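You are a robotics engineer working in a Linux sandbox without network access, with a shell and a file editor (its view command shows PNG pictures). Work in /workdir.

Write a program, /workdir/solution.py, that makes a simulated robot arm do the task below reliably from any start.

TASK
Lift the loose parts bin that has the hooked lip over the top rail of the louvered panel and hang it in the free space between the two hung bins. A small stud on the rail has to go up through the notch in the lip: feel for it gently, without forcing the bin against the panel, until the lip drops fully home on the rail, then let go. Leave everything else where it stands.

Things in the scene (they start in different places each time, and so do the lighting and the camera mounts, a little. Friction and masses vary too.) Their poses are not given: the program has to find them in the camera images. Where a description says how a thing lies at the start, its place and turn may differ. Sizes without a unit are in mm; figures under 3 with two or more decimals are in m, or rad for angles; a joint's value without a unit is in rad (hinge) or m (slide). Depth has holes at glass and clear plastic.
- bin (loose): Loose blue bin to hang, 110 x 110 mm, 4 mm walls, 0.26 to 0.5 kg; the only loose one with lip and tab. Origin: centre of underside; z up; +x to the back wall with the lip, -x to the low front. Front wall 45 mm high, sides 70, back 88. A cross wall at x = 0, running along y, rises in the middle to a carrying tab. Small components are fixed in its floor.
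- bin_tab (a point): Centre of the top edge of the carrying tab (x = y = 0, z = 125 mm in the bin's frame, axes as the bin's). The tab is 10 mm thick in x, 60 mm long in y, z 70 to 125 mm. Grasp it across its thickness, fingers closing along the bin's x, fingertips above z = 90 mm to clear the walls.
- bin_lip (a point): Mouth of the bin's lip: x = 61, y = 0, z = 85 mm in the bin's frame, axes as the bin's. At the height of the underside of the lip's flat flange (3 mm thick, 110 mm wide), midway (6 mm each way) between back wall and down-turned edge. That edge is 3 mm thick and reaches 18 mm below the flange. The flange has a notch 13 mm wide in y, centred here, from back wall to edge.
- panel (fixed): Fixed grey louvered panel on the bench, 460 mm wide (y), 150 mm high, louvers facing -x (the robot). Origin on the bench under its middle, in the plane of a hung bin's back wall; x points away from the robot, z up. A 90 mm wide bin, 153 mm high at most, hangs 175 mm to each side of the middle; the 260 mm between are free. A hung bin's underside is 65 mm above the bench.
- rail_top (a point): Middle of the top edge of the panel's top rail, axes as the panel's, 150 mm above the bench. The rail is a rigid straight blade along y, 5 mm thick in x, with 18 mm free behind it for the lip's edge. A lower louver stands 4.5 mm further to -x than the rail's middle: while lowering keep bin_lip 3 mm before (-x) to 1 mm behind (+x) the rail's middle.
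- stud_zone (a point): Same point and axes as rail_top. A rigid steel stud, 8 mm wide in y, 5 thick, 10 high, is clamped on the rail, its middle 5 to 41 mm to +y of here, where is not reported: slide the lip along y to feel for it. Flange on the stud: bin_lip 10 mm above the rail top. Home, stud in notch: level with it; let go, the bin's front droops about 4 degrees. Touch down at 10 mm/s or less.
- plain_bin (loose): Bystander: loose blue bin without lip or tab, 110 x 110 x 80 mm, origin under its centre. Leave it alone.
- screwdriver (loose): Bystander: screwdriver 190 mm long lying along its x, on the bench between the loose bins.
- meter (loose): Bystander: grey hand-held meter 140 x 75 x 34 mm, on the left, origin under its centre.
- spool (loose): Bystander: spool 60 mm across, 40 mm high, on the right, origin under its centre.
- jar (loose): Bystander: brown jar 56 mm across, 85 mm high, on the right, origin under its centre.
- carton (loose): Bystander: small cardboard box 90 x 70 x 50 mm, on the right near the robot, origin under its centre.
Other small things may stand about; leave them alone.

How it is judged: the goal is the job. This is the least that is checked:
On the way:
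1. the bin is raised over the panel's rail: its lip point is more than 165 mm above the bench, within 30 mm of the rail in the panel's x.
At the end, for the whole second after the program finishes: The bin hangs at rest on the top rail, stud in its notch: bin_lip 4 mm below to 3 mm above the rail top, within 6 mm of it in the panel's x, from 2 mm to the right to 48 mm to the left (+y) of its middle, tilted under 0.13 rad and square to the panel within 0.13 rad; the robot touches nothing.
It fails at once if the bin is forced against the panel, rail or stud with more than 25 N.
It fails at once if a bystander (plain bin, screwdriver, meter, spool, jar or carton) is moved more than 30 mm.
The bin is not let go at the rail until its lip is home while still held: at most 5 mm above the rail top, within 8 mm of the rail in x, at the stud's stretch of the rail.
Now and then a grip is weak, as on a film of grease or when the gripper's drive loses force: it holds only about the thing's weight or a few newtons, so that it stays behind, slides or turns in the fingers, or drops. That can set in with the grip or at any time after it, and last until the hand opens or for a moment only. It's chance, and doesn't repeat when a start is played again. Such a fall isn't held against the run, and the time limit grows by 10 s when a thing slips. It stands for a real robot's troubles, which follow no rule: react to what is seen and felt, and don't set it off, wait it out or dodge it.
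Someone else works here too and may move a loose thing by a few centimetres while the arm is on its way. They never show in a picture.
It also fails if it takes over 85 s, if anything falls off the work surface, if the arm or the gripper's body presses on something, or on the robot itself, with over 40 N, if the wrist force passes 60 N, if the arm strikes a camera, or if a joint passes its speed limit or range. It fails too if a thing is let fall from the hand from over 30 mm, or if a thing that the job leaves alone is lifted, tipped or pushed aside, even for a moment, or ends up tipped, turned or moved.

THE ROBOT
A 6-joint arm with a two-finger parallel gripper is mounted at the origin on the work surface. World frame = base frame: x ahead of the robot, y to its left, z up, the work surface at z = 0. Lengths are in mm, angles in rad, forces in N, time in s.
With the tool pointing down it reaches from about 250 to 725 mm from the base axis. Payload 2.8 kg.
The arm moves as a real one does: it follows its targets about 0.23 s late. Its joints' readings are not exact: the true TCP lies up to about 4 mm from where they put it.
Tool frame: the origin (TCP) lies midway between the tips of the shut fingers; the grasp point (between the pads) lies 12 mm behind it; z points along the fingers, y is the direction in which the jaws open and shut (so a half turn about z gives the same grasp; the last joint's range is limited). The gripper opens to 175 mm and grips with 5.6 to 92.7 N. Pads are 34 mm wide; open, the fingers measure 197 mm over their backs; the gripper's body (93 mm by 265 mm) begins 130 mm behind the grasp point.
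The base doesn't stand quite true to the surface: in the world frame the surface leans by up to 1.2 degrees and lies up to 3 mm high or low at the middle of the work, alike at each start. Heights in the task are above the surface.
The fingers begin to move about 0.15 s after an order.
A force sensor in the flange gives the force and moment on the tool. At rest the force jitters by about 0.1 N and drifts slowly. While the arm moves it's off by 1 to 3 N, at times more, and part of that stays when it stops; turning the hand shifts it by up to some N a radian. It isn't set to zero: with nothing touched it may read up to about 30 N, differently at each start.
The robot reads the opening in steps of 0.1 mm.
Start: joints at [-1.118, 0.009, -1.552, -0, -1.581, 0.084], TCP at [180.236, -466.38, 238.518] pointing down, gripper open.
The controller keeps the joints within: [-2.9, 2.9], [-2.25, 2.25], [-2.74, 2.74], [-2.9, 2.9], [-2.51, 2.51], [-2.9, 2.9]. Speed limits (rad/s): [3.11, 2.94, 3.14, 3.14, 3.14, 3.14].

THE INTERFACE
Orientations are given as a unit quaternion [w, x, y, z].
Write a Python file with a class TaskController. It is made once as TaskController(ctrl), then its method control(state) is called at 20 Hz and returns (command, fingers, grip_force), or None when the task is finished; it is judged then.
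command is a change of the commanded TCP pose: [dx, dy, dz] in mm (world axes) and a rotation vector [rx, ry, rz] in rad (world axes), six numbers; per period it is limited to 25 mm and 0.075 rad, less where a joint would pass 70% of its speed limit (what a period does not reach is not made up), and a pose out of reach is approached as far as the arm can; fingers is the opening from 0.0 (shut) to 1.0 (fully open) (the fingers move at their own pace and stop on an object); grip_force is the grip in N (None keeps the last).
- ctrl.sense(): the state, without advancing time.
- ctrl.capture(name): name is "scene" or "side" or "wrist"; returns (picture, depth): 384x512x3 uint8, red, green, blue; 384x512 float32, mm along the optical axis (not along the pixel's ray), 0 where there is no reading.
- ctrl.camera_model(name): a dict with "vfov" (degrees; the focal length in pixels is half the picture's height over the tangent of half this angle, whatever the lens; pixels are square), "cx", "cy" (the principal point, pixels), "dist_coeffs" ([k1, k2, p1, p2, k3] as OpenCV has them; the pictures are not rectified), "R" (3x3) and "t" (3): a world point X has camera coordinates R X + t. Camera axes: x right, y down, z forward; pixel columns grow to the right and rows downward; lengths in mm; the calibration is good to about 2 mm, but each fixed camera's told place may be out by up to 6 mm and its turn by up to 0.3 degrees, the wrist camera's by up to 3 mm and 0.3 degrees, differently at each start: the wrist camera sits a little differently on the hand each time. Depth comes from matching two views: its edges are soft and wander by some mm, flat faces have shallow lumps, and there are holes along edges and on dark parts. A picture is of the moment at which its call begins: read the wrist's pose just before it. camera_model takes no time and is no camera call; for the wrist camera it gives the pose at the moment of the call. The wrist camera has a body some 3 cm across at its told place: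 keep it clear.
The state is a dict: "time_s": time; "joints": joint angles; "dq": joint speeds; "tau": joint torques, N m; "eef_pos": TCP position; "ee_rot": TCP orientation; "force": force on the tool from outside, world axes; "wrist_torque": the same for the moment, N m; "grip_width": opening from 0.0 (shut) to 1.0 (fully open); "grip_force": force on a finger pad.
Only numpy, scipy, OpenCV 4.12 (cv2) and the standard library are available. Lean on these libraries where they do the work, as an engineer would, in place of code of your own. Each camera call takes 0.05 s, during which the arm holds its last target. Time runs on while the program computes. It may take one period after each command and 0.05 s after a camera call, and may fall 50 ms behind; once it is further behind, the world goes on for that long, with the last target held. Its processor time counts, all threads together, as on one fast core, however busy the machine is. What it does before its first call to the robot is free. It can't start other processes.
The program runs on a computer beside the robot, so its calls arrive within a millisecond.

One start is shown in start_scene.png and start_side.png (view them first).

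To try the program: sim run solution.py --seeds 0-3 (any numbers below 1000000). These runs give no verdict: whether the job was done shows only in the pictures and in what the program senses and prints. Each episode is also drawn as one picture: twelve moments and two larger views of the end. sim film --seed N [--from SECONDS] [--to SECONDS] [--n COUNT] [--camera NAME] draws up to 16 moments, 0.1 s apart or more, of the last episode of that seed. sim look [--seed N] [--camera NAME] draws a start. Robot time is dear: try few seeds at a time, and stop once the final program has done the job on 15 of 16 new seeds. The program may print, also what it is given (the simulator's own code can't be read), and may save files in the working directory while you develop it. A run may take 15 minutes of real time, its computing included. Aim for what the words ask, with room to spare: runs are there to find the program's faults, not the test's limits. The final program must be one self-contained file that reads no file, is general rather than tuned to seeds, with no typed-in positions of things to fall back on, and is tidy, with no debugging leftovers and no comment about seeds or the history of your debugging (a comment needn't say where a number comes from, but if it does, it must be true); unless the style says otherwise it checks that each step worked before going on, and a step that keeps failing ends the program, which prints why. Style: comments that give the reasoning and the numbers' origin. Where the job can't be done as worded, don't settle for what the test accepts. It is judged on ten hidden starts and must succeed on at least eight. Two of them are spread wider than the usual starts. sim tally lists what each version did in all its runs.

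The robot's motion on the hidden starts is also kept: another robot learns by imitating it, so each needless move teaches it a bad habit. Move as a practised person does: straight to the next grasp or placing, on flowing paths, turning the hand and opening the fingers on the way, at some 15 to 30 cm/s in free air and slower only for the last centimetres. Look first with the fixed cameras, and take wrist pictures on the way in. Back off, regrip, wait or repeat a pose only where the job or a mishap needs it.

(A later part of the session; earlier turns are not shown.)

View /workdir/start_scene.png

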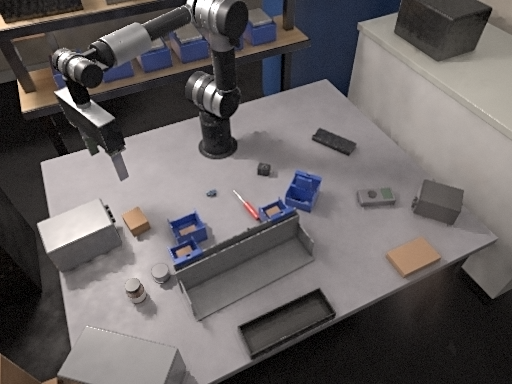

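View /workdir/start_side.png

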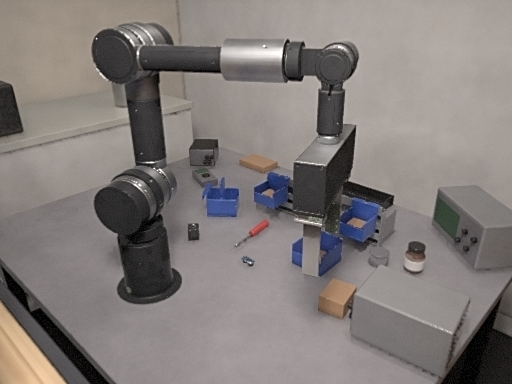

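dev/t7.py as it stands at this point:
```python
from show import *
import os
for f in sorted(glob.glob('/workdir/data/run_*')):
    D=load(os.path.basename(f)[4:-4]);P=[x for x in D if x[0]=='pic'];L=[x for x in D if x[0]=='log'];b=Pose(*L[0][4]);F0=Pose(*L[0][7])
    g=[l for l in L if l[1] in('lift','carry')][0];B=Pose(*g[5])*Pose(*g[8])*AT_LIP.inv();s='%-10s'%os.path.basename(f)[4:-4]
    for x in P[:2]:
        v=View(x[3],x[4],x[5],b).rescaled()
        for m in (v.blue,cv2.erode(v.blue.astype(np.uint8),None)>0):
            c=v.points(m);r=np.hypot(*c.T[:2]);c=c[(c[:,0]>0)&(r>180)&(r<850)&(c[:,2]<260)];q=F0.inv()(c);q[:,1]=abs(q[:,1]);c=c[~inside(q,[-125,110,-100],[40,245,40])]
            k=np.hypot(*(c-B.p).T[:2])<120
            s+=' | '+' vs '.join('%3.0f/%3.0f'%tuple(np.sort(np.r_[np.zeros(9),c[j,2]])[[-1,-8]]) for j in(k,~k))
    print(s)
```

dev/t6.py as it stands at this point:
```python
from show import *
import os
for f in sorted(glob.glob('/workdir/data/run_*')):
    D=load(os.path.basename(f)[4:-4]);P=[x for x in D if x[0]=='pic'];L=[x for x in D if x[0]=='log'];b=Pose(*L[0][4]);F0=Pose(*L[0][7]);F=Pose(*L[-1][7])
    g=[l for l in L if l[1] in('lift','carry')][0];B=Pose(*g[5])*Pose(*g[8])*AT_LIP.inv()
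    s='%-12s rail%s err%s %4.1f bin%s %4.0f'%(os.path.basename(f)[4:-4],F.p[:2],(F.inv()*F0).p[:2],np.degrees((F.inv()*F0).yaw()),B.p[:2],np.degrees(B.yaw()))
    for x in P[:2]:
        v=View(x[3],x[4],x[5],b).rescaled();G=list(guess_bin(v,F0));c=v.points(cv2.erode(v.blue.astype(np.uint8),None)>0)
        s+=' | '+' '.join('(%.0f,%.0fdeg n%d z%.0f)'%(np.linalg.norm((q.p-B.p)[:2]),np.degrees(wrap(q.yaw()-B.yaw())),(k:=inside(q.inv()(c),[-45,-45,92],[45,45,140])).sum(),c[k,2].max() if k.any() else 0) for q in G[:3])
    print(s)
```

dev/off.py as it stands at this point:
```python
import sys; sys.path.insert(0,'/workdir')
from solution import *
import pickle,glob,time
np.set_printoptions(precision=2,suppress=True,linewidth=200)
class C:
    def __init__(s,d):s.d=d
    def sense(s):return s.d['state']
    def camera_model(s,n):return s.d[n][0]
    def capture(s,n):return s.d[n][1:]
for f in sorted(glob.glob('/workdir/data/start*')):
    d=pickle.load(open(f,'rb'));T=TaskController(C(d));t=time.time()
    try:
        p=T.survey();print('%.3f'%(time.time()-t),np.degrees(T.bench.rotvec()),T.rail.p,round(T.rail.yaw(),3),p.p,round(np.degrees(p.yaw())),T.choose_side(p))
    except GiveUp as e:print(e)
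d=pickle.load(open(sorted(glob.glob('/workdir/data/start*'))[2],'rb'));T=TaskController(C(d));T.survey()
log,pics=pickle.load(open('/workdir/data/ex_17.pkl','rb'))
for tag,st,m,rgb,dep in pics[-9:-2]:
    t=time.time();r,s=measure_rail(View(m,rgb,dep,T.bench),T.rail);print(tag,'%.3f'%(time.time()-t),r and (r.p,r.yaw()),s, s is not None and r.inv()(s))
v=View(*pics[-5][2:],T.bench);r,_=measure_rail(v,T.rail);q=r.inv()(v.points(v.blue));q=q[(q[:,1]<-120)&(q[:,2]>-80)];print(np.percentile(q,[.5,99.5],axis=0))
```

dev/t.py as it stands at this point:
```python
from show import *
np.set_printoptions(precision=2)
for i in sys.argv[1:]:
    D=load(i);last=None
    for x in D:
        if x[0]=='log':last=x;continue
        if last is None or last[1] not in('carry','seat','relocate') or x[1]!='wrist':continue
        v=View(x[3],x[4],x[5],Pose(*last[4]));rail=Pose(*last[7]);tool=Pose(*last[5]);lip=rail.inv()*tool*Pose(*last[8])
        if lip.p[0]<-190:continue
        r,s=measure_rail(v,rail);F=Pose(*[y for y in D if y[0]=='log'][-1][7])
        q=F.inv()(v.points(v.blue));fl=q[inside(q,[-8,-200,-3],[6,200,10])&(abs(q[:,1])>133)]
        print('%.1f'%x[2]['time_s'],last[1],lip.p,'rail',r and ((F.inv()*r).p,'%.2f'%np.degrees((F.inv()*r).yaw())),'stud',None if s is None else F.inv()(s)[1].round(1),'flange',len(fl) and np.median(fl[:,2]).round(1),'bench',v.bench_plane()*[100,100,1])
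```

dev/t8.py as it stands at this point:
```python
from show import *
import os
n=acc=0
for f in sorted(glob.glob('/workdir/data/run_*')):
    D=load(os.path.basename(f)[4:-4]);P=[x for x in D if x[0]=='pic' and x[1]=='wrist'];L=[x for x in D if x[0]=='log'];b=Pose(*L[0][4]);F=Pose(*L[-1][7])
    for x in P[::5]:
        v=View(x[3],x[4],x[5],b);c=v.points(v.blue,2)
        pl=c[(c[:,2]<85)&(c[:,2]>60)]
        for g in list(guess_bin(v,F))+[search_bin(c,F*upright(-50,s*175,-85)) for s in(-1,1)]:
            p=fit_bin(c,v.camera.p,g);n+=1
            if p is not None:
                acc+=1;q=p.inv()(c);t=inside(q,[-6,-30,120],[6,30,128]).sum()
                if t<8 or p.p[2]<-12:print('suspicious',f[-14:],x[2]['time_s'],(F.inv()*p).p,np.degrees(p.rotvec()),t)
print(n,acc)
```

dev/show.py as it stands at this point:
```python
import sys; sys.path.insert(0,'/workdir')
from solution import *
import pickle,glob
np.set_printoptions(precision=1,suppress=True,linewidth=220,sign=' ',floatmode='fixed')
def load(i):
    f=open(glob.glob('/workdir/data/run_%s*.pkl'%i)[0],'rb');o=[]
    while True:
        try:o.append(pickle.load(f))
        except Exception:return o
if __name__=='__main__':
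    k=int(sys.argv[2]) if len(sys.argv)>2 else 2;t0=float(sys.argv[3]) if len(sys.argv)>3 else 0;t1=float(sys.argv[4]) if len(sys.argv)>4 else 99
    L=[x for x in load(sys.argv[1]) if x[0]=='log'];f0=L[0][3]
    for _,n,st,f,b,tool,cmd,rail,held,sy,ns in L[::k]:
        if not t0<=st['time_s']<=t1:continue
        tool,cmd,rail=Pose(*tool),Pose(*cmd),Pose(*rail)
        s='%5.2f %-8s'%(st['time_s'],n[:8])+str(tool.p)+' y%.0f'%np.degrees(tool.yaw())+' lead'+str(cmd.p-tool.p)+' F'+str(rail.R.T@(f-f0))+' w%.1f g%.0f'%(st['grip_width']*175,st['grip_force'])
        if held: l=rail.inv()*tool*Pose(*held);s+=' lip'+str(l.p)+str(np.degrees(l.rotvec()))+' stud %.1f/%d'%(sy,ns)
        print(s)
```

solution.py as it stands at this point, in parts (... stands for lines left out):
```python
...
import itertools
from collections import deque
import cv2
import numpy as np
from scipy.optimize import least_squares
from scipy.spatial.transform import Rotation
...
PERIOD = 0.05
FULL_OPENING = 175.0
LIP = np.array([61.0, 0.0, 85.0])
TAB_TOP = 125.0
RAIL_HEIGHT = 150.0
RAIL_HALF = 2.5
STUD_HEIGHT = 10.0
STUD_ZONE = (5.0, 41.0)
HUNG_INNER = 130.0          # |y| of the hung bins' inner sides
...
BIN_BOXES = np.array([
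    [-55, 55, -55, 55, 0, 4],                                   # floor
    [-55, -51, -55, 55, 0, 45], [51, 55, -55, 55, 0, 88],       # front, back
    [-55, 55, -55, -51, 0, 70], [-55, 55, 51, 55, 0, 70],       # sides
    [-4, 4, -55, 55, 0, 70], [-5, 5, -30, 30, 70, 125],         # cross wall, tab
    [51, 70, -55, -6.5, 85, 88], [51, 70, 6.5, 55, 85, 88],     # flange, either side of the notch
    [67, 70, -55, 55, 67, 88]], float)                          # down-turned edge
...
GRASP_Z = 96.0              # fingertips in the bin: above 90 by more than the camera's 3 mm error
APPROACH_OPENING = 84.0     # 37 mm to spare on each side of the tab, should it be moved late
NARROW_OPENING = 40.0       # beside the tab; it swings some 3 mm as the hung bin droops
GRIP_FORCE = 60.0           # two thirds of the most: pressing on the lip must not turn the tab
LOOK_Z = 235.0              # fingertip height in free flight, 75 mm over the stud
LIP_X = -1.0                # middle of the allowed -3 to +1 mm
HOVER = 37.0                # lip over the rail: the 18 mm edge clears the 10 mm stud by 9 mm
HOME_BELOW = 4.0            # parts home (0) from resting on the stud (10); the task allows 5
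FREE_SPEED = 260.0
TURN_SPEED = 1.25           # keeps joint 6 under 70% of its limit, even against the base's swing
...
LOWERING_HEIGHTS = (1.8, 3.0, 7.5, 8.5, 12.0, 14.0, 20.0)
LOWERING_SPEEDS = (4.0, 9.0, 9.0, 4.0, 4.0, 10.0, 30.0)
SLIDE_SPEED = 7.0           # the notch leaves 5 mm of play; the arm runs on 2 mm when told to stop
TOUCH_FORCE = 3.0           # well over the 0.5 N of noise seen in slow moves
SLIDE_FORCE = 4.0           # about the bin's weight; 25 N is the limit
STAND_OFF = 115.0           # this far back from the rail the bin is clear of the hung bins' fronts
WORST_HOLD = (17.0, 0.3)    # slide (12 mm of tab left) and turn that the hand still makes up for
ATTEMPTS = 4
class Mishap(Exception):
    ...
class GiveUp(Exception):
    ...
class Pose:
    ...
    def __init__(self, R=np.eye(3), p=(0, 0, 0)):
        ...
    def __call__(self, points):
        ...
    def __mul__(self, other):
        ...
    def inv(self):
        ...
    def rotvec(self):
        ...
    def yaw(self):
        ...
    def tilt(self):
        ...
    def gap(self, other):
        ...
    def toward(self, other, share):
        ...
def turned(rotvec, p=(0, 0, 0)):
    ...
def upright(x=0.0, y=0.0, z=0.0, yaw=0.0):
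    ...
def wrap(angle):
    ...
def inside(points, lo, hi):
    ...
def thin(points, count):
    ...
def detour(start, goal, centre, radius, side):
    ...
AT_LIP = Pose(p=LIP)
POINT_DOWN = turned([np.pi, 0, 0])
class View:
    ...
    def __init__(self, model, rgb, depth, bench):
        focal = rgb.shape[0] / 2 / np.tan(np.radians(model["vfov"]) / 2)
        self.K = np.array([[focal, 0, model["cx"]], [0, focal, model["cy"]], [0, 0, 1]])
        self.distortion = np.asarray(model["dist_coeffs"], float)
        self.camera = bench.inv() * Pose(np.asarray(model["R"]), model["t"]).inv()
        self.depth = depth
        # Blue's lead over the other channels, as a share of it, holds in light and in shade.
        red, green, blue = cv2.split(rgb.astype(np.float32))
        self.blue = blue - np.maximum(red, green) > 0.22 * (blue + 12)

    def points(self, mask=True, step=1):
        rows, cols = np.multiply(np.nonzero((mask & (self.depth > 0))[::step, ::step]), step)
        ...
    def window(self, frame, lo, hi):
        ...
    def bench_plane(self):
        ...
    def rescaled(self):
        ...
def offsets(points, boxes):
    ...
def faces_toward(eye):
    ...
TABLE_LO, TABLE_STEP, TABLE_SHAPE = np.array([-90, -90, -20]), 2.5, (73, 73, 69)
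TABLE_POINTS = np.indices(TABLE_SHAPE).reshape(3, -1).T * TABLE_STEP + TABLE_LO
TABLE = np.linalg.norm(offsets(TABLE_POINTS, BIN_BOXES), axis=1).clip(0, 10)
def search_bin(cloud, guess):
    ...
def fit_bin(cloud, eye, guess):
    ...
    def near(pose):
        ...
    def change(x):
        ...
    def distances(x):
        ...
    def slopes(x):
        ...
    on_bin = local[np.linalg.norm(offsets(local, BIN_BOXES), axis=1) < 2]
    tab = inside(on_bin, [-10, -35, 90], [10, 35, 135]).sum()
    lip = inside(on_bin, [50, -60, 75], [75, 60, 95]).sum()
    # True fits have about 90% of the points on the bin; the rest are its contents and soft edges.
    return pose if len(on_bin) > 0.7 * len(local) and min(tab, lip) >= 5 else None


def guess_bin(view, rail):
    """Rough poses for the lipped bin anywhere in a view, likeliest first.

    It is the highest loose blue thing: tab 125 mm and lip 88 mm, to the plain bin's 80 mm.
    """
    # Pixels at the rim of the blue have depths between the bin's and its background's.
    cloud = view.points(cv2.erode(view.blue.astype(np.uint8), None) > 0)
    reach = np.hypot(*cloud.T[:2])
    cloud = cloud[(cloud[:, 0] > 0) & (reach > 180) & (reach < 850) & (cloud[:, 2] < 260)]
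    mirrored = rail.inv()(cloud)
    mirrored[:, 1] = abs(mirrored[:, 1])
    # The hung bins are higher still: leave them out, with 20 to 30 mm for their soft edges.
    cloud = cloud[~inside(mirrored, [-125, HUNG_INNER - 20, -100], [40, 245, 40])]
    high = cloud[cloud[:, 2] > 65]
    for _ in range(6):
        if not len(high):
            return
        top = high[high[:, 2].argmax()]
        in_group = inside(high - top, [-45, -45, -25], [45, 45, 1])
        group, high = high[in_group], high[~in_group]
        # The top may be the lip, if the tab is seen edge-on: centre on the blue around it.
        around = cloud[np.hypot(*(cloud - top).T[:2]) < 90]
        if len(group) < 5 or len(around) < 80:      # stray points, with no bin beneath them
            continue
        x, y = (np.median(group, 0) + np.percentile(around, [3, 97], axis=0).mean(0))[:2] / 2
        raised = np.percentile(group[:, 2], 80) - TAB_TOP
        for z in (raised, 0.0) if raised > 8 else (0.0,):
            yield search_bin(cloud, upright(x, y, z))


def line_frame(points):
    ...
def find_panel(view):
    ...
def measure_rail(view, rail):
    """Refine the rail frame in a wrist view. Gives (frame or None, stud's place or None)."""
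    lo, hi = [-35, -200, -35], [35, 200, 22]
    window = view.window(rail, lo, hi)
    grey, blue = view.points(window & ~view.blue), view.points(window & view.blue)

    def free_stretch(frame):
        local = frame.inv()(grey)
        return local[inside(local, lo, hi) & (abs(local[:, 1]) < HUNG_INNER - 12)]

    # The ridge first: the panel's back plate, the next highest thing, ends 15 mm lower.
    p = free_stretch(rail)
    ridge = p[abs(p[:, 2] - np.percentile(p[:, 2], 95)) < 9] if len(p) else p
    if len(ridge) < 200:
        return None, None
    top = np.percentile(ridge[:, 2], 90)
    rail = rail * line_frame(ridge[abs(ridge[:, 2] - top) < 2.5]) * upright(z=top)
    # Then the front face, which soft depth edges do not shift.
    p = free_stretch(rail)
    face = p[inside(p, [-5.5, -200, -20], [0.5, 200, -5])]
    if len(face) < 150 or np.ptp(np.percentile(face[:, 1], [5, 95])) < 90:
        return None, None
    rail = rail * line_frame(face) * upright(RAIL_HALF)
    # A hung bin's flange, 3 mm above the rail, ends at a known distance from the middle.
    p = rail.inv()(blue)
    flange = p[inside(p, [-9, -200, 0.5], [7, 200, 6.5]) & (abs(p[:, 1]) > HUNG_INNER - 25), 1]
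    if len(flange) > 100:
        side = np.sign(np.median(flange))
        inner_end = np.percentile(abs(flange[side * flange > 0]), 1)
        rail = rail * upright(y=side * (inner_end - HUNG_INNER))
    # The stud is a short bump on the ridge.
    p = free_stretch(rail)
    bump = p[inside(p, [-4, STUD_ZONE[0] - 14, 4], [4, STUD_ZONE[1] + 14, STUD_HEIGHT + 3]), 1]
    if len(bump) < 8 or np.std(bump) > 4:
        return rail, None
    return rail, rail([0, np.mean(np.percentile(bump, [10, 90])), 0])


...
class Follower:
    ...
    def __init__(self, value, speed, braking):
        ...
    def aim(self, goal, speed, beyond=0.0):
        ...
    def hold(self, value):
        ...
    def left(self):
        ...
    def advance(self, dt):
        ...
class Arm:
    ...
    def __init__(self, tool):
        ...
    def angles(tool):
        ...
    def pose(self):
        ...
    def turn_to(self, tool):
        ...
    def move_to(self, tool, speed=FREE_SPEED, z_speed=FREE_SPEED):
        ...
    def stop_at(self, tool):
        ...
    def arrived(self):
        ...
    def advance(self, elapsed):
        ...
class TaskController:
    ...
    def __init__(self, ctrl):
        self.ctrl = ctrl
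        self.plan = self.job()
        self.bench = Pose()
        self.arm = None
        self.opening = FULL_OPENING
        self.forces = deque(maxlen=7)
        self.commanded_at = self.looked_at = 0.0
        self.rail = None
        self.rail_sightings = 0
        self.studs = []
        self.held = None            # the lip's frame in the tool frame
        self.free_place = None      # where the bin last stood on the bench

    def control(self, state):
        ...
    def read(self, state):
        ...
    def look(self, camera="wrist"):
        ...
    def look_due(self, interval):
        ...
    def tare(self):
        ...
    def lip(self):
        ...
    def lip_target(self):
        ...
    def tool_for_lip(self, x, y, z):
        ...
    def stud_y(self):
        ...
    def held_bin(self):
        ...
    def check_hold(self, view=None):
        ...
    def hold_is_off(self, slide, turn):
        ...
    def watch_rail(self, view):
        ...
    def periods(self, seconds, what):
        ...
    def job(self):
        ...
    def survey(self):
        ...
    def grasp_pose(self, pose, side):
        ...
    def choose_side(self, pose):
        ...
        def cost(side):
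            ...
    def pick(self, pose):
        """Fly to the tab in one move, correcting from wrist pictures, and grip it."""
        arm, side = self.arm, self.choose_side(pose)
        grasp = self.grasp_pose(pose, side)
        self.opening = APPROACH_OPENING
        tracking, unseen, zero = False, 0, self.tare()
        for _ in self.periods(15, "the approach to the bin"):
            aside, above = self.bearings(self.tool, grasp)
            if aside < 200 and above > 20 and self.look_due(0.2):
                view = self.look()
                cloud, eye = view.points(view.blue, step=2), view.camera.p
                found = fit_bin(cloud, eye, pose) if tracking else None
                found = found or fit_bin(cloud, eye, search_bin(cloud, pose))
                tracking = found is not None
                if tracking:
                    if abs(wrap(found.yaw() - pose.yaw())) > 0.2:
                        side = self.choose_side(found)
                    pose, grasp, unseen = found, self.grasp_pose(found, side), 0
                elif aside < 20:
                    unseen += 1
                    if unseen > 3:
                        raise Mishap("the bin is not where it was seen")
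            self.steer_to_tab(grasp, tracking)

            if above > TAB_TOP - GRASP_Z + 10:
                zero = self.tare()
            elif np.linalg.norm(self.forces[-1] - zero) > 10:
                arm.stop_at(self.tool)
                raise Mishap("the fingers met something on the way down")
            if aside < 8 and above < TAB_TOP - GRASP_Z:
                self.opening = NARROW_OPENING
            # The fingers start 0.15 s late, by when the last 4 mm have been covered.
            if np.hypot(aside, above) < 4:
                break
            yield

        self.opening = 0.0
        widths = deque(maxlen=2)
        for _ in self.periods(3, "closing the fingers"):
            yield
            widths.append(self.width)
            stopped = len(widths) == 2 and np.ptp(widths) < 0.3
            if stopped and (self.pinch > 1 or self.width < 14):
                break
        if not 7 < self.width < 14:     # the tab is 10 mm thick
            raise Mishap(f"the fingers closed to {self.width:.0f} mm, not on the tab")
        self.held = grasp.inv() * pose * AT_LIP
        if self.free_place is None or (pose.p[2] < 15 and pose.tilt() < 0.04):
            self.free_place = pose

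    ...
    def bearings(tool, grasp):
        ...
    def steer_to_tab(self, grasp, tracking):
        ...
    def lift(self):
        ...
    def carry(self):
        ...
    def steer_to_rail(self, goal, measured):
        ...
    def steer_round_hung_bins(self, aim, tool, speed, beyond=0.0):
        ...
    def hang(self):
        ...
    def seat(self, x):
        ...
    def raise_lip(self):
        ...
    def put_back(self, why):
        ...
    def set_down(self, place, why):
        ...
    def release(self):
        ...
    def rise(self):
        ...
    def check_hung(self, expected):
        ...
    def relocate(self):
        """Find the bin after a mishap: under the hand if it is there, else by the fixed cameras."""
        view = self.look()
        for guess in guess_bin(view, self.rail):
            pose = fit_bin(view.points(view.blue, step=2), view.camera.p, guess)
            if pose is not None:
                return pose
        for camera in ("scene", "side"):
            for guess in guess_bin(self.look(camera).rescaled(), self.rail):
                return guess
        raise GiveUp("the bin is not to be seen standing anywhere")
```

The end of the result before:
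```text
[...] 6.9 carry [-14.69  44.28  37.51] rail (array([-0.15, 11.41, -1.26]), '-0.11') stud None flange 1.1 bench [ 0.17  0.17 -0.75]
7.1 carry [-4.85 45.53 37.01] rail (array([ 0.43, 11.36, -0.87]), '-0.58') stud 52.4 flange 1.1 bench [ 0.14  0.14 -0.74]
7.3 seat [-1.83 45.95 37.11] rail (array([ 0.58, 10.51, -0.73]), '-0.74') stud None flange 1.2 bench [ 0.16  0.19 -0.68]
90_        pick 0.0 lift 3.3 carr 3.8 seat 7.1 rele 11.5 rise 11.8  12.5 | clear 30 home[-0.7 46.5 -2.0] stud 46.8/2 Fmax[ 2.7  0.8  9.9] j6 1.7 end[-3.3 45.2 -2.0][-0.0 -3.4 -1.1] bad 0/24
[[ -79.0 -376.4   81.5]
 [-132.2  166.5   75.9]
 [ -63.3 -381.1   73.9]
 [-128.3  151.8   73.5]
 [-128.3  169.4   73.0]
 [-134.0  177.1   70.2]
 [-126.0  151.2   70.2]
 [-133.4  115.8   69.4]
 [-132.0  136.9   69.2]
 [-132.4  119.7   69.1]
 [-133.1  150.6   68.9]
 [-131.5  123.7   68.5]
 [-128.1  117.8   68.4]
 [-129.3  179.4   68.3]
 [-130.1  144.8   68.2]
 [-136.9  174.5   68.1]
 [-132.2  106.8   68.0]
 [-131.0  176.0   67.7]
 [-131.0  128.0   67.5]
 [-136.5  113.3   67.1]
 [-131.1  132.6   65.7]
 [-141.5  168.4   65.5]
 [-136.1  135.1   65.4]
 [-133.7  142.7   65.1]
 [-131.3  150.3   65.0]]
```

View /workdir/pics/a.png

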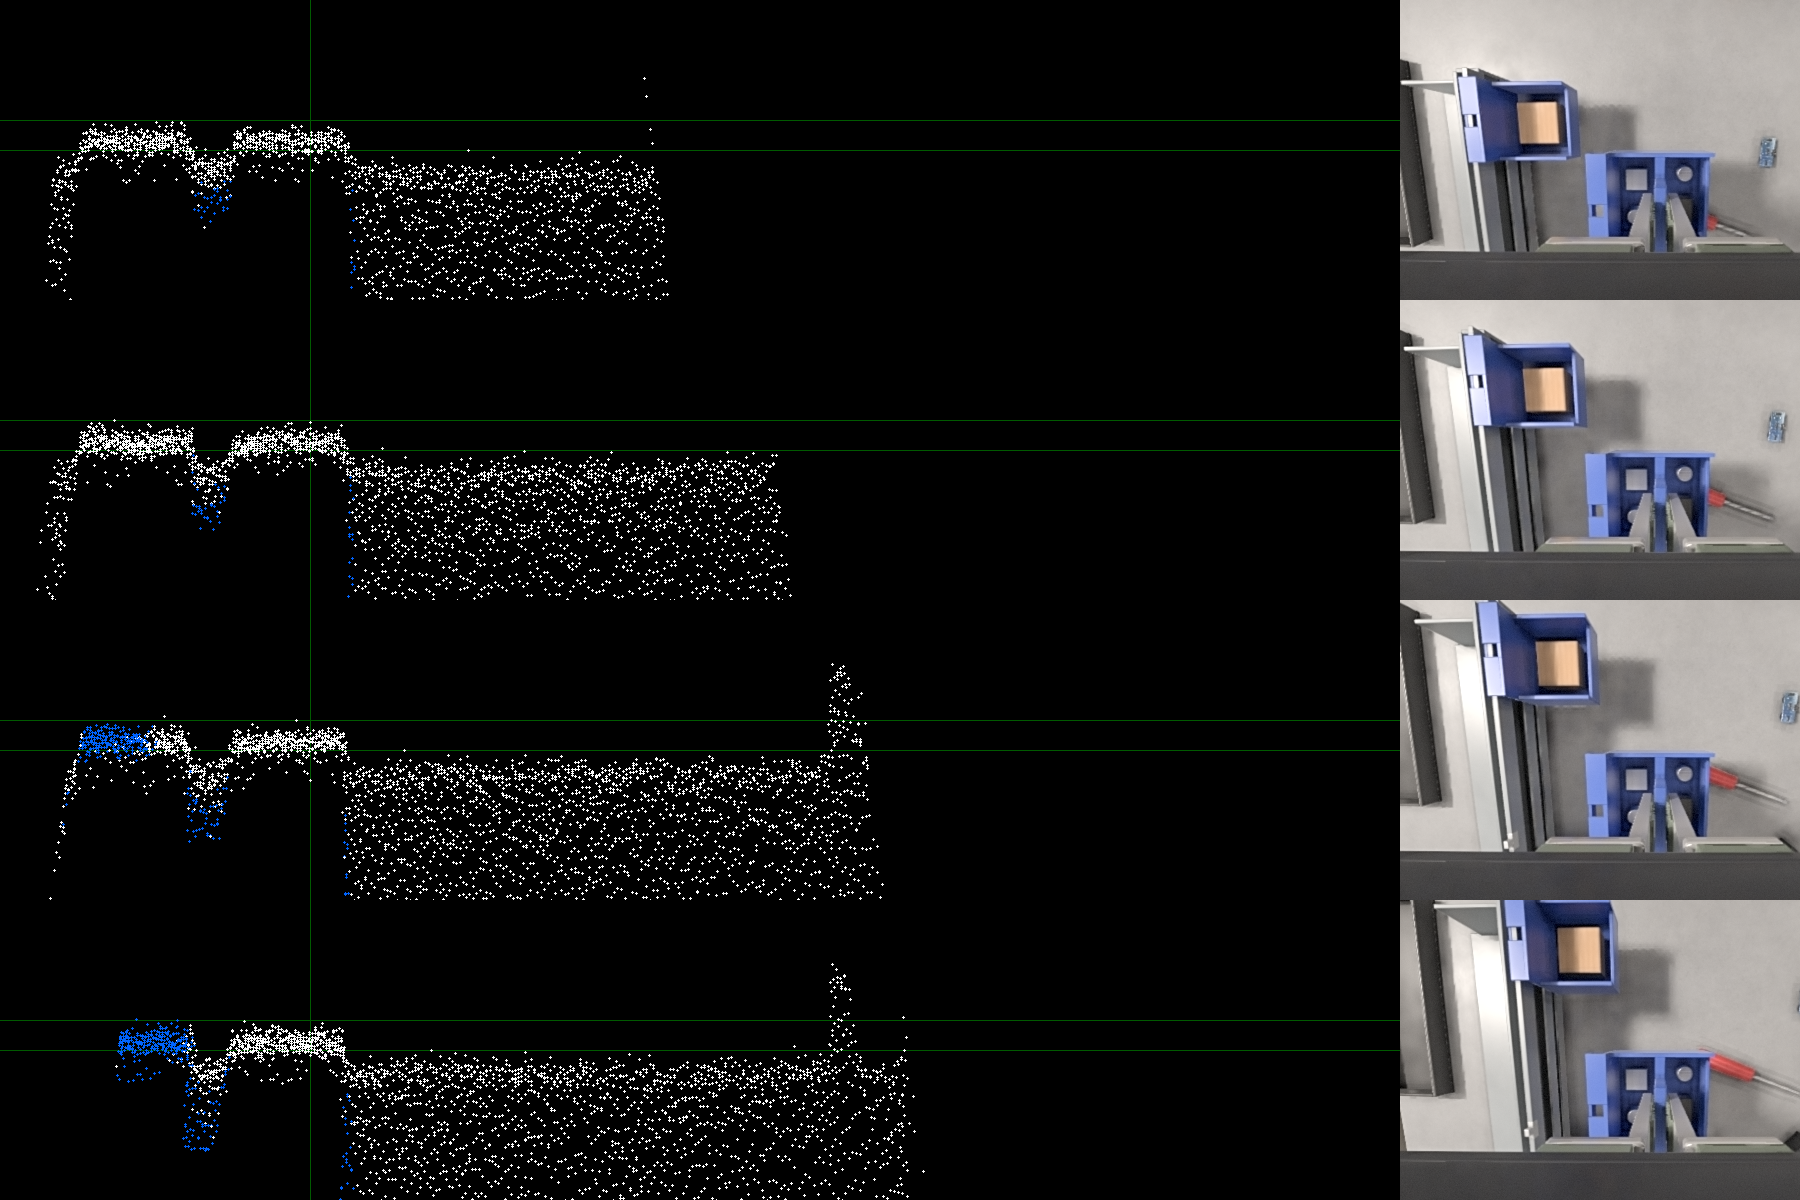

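```bash
cd /workdir/dev; cat > t10.py <<'E'
from show import *
import os
rows=[]
S=[]
for f in sorted(glob.glob('/workdir/data/run_*')):
    D=load(os.path.basename(f)[4:-4]);S.append([x for x in D if x[0]=='pic'][0][4])
S+=[pickle.load(open(f,'rb'))['scene'][1] for f in sorted(glob.glob('/workdir/data/start*'))[:3]]
for rgb in S:
    c=rgb[130:290,150:370];r,g,b=cv2.split(c.astype(np.float32));k=(b-np.maximum(r,g))/(b+12);print(np.percentile(k,[1,50,85]).round(2).tolist())
    m=np.zeros_like(c);m[k>.06]=(0,0,255);m[k>.12]=(0,255,255);m[k>.22]=(255,100,0)
    rows.append(cv2.resize(np.hstack([c[...,::-1],m]),None,fx=2,fy=2,interpolation=cv2.INTER_NEAREST))
cv2.imwrite('/workdir/pics/a.png',np.vstack([np.hstack(rows[i:i+2]) for i in range(0,8,2)]))
E
python3 t10.py
```

View /workdir/pics/a.png

```text
[-0.21, -0.04, -0.01]
[-0.13, -0.05, -0.01]
[-0.06, -0.04, 0.0]
[-0.34, -0.04, 0.01]
[-0.26, -0.03, 0.01]
[-0.31, -0.03, -0.02]
[-0.23, -0.01, 0.01]
[-0.21, -0.05, 0.01]
```

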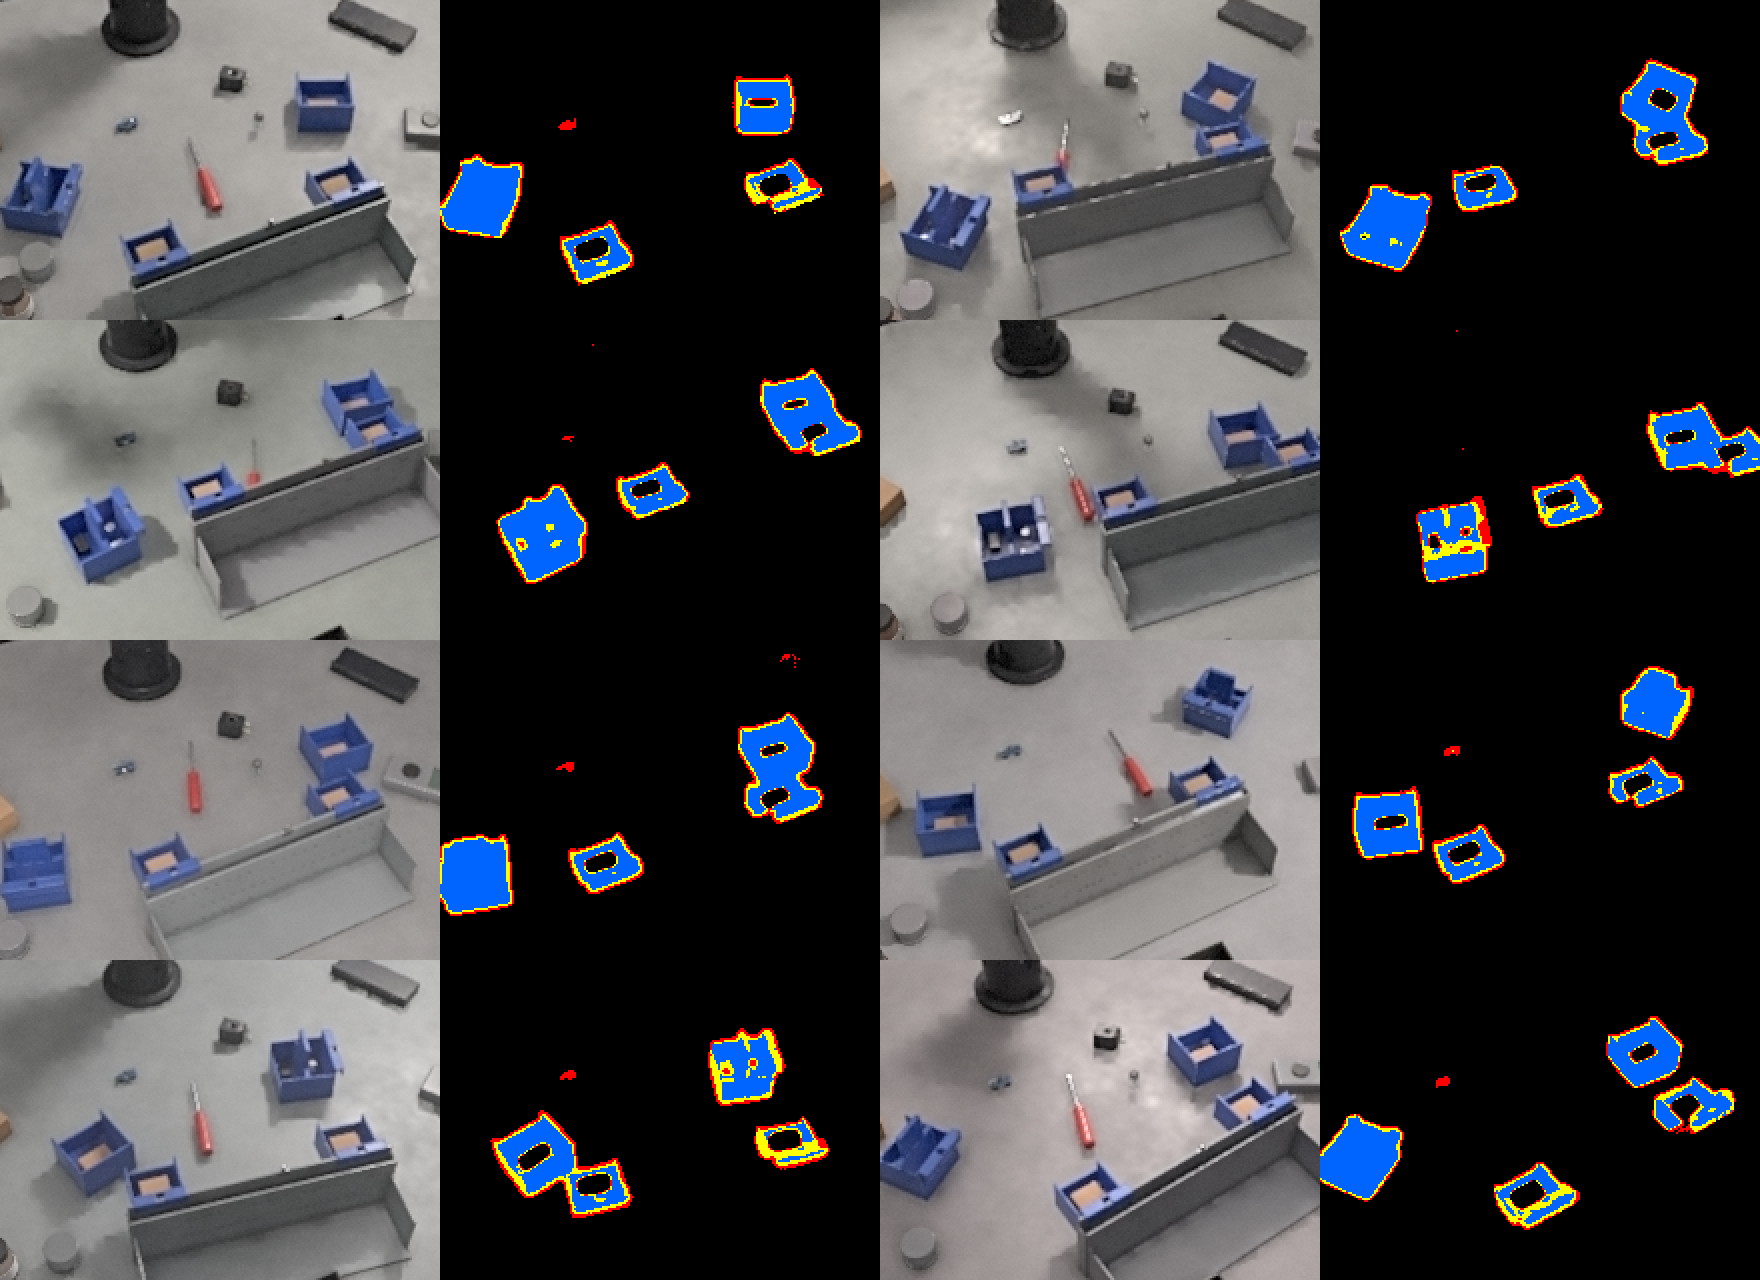

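```bash
cd /workdir; python3 - <<'E'
s=open('solution.py').read()
def rep(a,b):
    global s
    assert s.count(a)==1,a
    s=s.replace(a,b)
rep("""        # Blue's lead over the other channels, as a share of it, holds in light and in shade.
        red, green, blue = cv2.split(rgb.astype(np.float32))
        self.blue = blue - np.maximum(red, green) > 0.22 * (blue + 12)
""","""        # Blue's lead over the other channels, as a share of it, holds in light and in shade.
        # Grey things measure under 0.04; glare takes a bin down to about 0.1, or leaves holes.
        red, green, blue = cv2.split(rgb.astype(np.float32))
        mask = (blue - np.maximum(red, green) > 0.09 * (blue + 12)).astype(np.uint8)
        self.blue = cv2.morphologyEx(mask, cv2.MORPH_CLOSE, np.ones((5, 5), np.uint8)) > 0
""")
rep("def guess_bin(view, rail):","def guess_bin(view, rail, ruled_out=None):")
rep("""    high = cloud[cloud[:, 2] > 65]
""","""    if ruled_out is not None:
        cloud = cloud[np.hypot(*(cloud - ruled_out).T[:2]) > 110]
    high = cloud[cloud[:, 2] > 65]
""")
rep("""                    if unseen > 3:
""","""                    if unseen > 3:
                        self.ruled_out = pose.p
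""")
rep("""                    pose, grasp, unseen = found, self.grasp_pose(found, side), 0
""","""                    pose, grasp, unseen = found, self.grasp_pose(found, side), 0
                    self.ruled_out = None
""")
rep("guess_bin(self.look(camera).rescaled(), self.rail):","guess_bin(self.look(camera).rescaled(), self.rail, self.ruled_out):")
rep("""        self.free_place = None      # where the bin last stood on the bench
""","""        self.free_place = None      # where the bin last stood on the bench
        self.ruled_out = None       # where the wrist camera last looked for it in vain
""")
rep("""    window = view.window(rail, lo, hi)
    grey, blue = view.points(window & ~view.blue), view.points(window & view.blue)

    def free_stretch(frame):
        local = frame.inv()(grey)
        return local[inside(local, lo, hi) & (abs(local[:, 1]) < HUNG_INNER - 12)]
""","""    window = view.window(rail, lo, hi)
    grey = view.points(window & ~view.blue)

    def free_stretch(frame):
        local = frame.inv()(grey)
        return local[inside(local, lo, hi) & (abs(local[:, 1]) < HUNG_INNER - 20)]
""")
rep("""    # A hung bin's flange, 3 mm above the rail, ends at a known distance from the middle.
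    p = rail.inv()(blue)
    flange = p[inside(p, [-9, -200, 0.5], [7, 200, 6.5]) & (abs(p[:, 1]) > HUNG_INNER - 25), 1]
    if len(flange) > 100:
""","""    # A hung bin's flange, 3 mm above the rail and standing 10 mm out before its middle, ends a
    # known distance from the panel's middle. It often glares, so it is told by shape alone.
    p = rail.inv()(view.points(window))
    flange = p[inside(p, [-9, -200, 0], [-4, 200, 6.5]) & (abs(p[:, 1]) > HUNG_INNER - 35), 1]
    if len(flange) > 50:
""")
rep("np.percentile(abs(flange[side * flange > 0]), 1)","np.percentile(abs(flange[side * flange > 0]), 2)")
open('solution.py','w').write(s)
E
cd dev; sed -i 's/^    return o$/XX/' show.py; sed -i 's/try:o.append(pickle.load(f))/try:\n            x=pickle.load(f);o.append(x if x[0]=="log" else x[:5]+(x[5].astype(np.float32),))/' show.py
python3 t7.py; python3 t6.py | cut -c1-200; python3 off.py 2>&1| head -6; for i in 90_ 729_ 636_ 654_; do python3 t.py $i | grep 'carry.*array' | cut -c1-110|head -8; done
cat > t11.py <<'E'
from show import *
import os
for f in sorted(glob.glob('/workdir/data/run_*')):
    D=load(os.path.basename(f)[4:-4]);last=None;sh=[];hs=[];bad=0;k=0
    L=[x for x in D if x[0]=='log'];b=Pose(*L[0][4]);g=[l for l in L if l[1]=='lift'][0];B=Pose(*g[5])*Pose(*g[8])*AT_LIP.inv();ap=[]
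    for x in D:
        if x[0]=='log':last=x;continue
        if not last or x[1]!='wrist':continue
        v=View(*x[3:],b);c=v.points(v.blue,2);tool=b.inv()*Pose(Rotation.from_quat(x[2]['ee_rot'],scalar_first=True).as_matrix(),x[2]['eef_pos'])
        if last[1] in('carry','seat'):G=tool*Pose(*last[8])*AT_LIP.inv()
        elif last[1]=='pick' and x[2]['time_s']<g[2]['time_s'] and np.hypot(*(tool.p-B.p)[:2])<70:G=search_bin(c,B)
        else:continue
        p=fit_bin(c,v.camera.p,G)
        if p is None:bad+=1;continue
        q=p.inv()(c);q=q[inside(q,[-63,-63,-10],[78,63,135])];s=np.mean(np.linalg.norm(offsets(q,BIN_BOXES),axis=1)<2)
        if last[1]=='pick':ap.append(s)
        else:sh.append(s);hs.append((G*AT_LIP).inv()(p(LIP)))
    print(f[-14:],'bad',bad,'share approach %.2f held %.2f'%(min(ap),min(sh)),np.median(hs,0).round(2).tolist())
E
python3 t11.py; python3 t8.py
```

```text
1496_206   | 115/110 vs  73/ 70 | 115/110 vs  73/ 70 | 258/157 vs 259/211 | 230/136 vs 210/113
636_1066   | 122/120 vs  65/ 62 | 122/120 vs  65/ 62 | 150/117 vs 247/217 | 132/117 vs 246/192
654_172    | 117/110 vs 145/118 | 117/110 vs 143/ 72 | 135/119 vs 254/229 | 135/119 vs 254/199
729_2459   | 105/ 99 vs 108/ 69 | 105/ 99 vs  76/ 69 | 156/111 vs 253/209 | 156/111 vs 181/135
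90_688     | 121/118 vs  76/ 73 | 121/118 vs  76/ 73 | 128/120 vs 106/ 71 | 123/120 vs 106/ 69
1496_206     rail[701.3 -49.9] err[ 9.3 -1.0] -0.3 bin[ 398.0 -354.5]   53 | (9,-3deg n49 z115) (8,-3deg n49 z115) (11,-3deg n49 z115) | (10,7deg n0 z0) (4,7deg n184 z134)
636_1066     rail[ 604.0    5.3] err[ 12.2   6.2] -0.6 bin[ 517.6 -319.6]   46 | (23,-6deg n74 z122) (24,4deg n74 z122) (25,-6deg n74 z122) | 
654_172      rail[ 602.8  104.9] err[ 8.6  0.6] -0.2 bin[ 518.3 -274.4]   95 | (12,5deg n44 z117) (14,5deg n44 z117) (12,-5deg n44 z117) | (17,-175deg n17 z135)
729_2459     rail[ 630.3  135.1] err[ 6.5 -2.3] -0.7 bin[ 507.0 -232.0]   77 | (8,3deg n17 z105) (6,3deg n17 z105) (10,3deg n17 z105) | 
90_688       rail[645.6  -8.8] err[-1.2 13.9] -0.7 bin[ 486.7 -369.9]  -14 | (20,4deg n115 z121) (20,4deg n115 z121) (22,4deg n115 z121) | (28,4deg n161 z123) (27,4deg n161 z123) (28,4deg n159 z123)
0.094 [-0.38 -0.93  0.  ] [645.18 -44.33 150.  ] 0.027 [358.68 304.8    0.  ] -50 1
0.072 [-0.16 -0.74  0.  ] [685.78 -32.98 150.  ] -0.162 [413.61 197.2    0.  ] 80 -1
0.061 [-0.2  -0.87  0.  ] [691.81  61.5  150.  ] 0.144 [ 408.02 -346.46    0.  ] 30 -1
0.067 [-0.17 -0.9  -0.  ] [568.21  26.53 150.  ] -0.124 [ 532.77 -324.58    0.  ] 70 -1
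0.065 [-0.22 -0.84 -0.  ] [686.2  -33.43 150.  ] -0.062 [465.54 146.63   0.  ] -30 -1
0.065 [-0.18 -0.81  0.  ] [674.02  58.14 150.  ] -0.123 [448.69 404.86   0.  ] 50 -1
5.7 carry [-135.34  -55.41   39.86] rail (array([ 0.23, 11.39, -1.82]), '-0.25') stud None flange 0.6 bench [ 
5.9 carry [-120.79  -21.14   40.99] rail (array([-0.32, 10.30, -1.41]), '0.14') stud 47.2 flange 0.7 bench [ 0
6.1 carry [-94.42  -3.15  39.62] rail (array([ 0.53, 10.54, -1.49]), '-0.59') stud 46.8 flange 0.6 bench [ 0.0
6.3 carry [-71.53  34.40  38.86] rail (array([ 0.06, 10.84, -1.33]), '0.03') stud 45.7 flange 0.7 bench [ 0.08
6.5 carry [-51.18  47.68  37.16] rail (array([-0.04, 11.37, -1.08]), '0.13') stud 46.5 flange 0.7 bench [ 0.06
6.3 carry [-150.66  -97.17   39.65] rail (array([-0.06, -1.08, -0.55]), '-0.13') stud None flange 1.9 bench [-
6.5 carry [-125.52  -48.66   38.26] rail (array([ 0.05, -0.34, -0.65]), '-0.30') stud None flange 1.9 bench [-
6.7 carry [-108.11  -17.34   39.60] rail (array([-0.34, -0.76, -0.28]), '-0.03') stud 41.4 flange 1.8 bench [-
6.9 carry [-83.66  -1.27  39.66] rail (array([ 0.08, -0.25, -0.10]), '-0.22') stud 39.8 flange 2.1 bench [-0.2
7.1 carry [-64.65   6.79  38.81] rail (array([ 0.01, -0.40,  0.02]), '0.09') stud 40.5 flange 2.1 bench [-0.19
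7.3 carry [-56.43  23.45  37.96] rail (array([-0.11, -0.22,  0.07]), '-0.01') stud 40.6 flange 2.3 bench [-0.2
7.5 carry [-42.15  35.16  37.89] rail (array([ 0.03, -0.12,  0.04]), '0.01') stud 40.8 flange 2.4 bench [-0.21
5.5 carry [-166.18 -184.23   40.09] rail (array([-1.82,  0.92, -0.55]), '0.57') stud None flange 1.8 bench [-0
6.0 carry [-148.81 -108.72   38.53] rail (array([-0.90,  0.94, -0.78]), '0.68') stud None flange 1.5 bench [-0
6.2 carry [-139.41  -75.88   39.11] rail (array([-0.31, -0.85, -0.69]), '0.02') stud None flange 1.5 bench [-0
6.3 carry [-129.28  -40.63   39.55] rail (array([-0.58, -0.91, -0.49]), '-0.18') stud None flange 1.4 bench [-
6.5 carry [-111.50  -11.12   39.85] rail (array([-0.79, -0.31, -0.38]), '0.27') stud 28.6 flange 1.4 bench [-0
6.8 carry [-85.96   2.82  39.71] rail (array([-0.08,  0.06, -0.18]), '0.11') stud 27.5 flange 1.6 bench [-0.33
7.0 carry [-64.02  12.79  39.47] rail (array([ 0.14, -0.67,  0.19]), '0.12') stud 26.8 flange 1.8 bench [-0.32
7.2 carry [-43.66  22.79  39.50] rail (array([-0.00,  0.05,  0.01]), '-0.04') stud 27.6 flange 2.0 bench [-0.3
n_1496_206.pkl bad 1 share approach 0.82 held 0.81 [0.07, -0.24, -0.08]
n_636_1066.pkl bad 0 share approach 0.83 held 0.83 [0.04, 0.04, 0.01]
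un_654_172.pkl bad 0 share approach 0.84 held 0.81 [0.01, -0.28, 0.15]
n_729_2459.pkl bad 0 share approach 0.83 held 0.83 [0.01, 0.36, 0.15]
run_90_688.pkl bad 0 share approach 0.79 held 0.82 [0.04, -0.27, -0.03]
475 137
```

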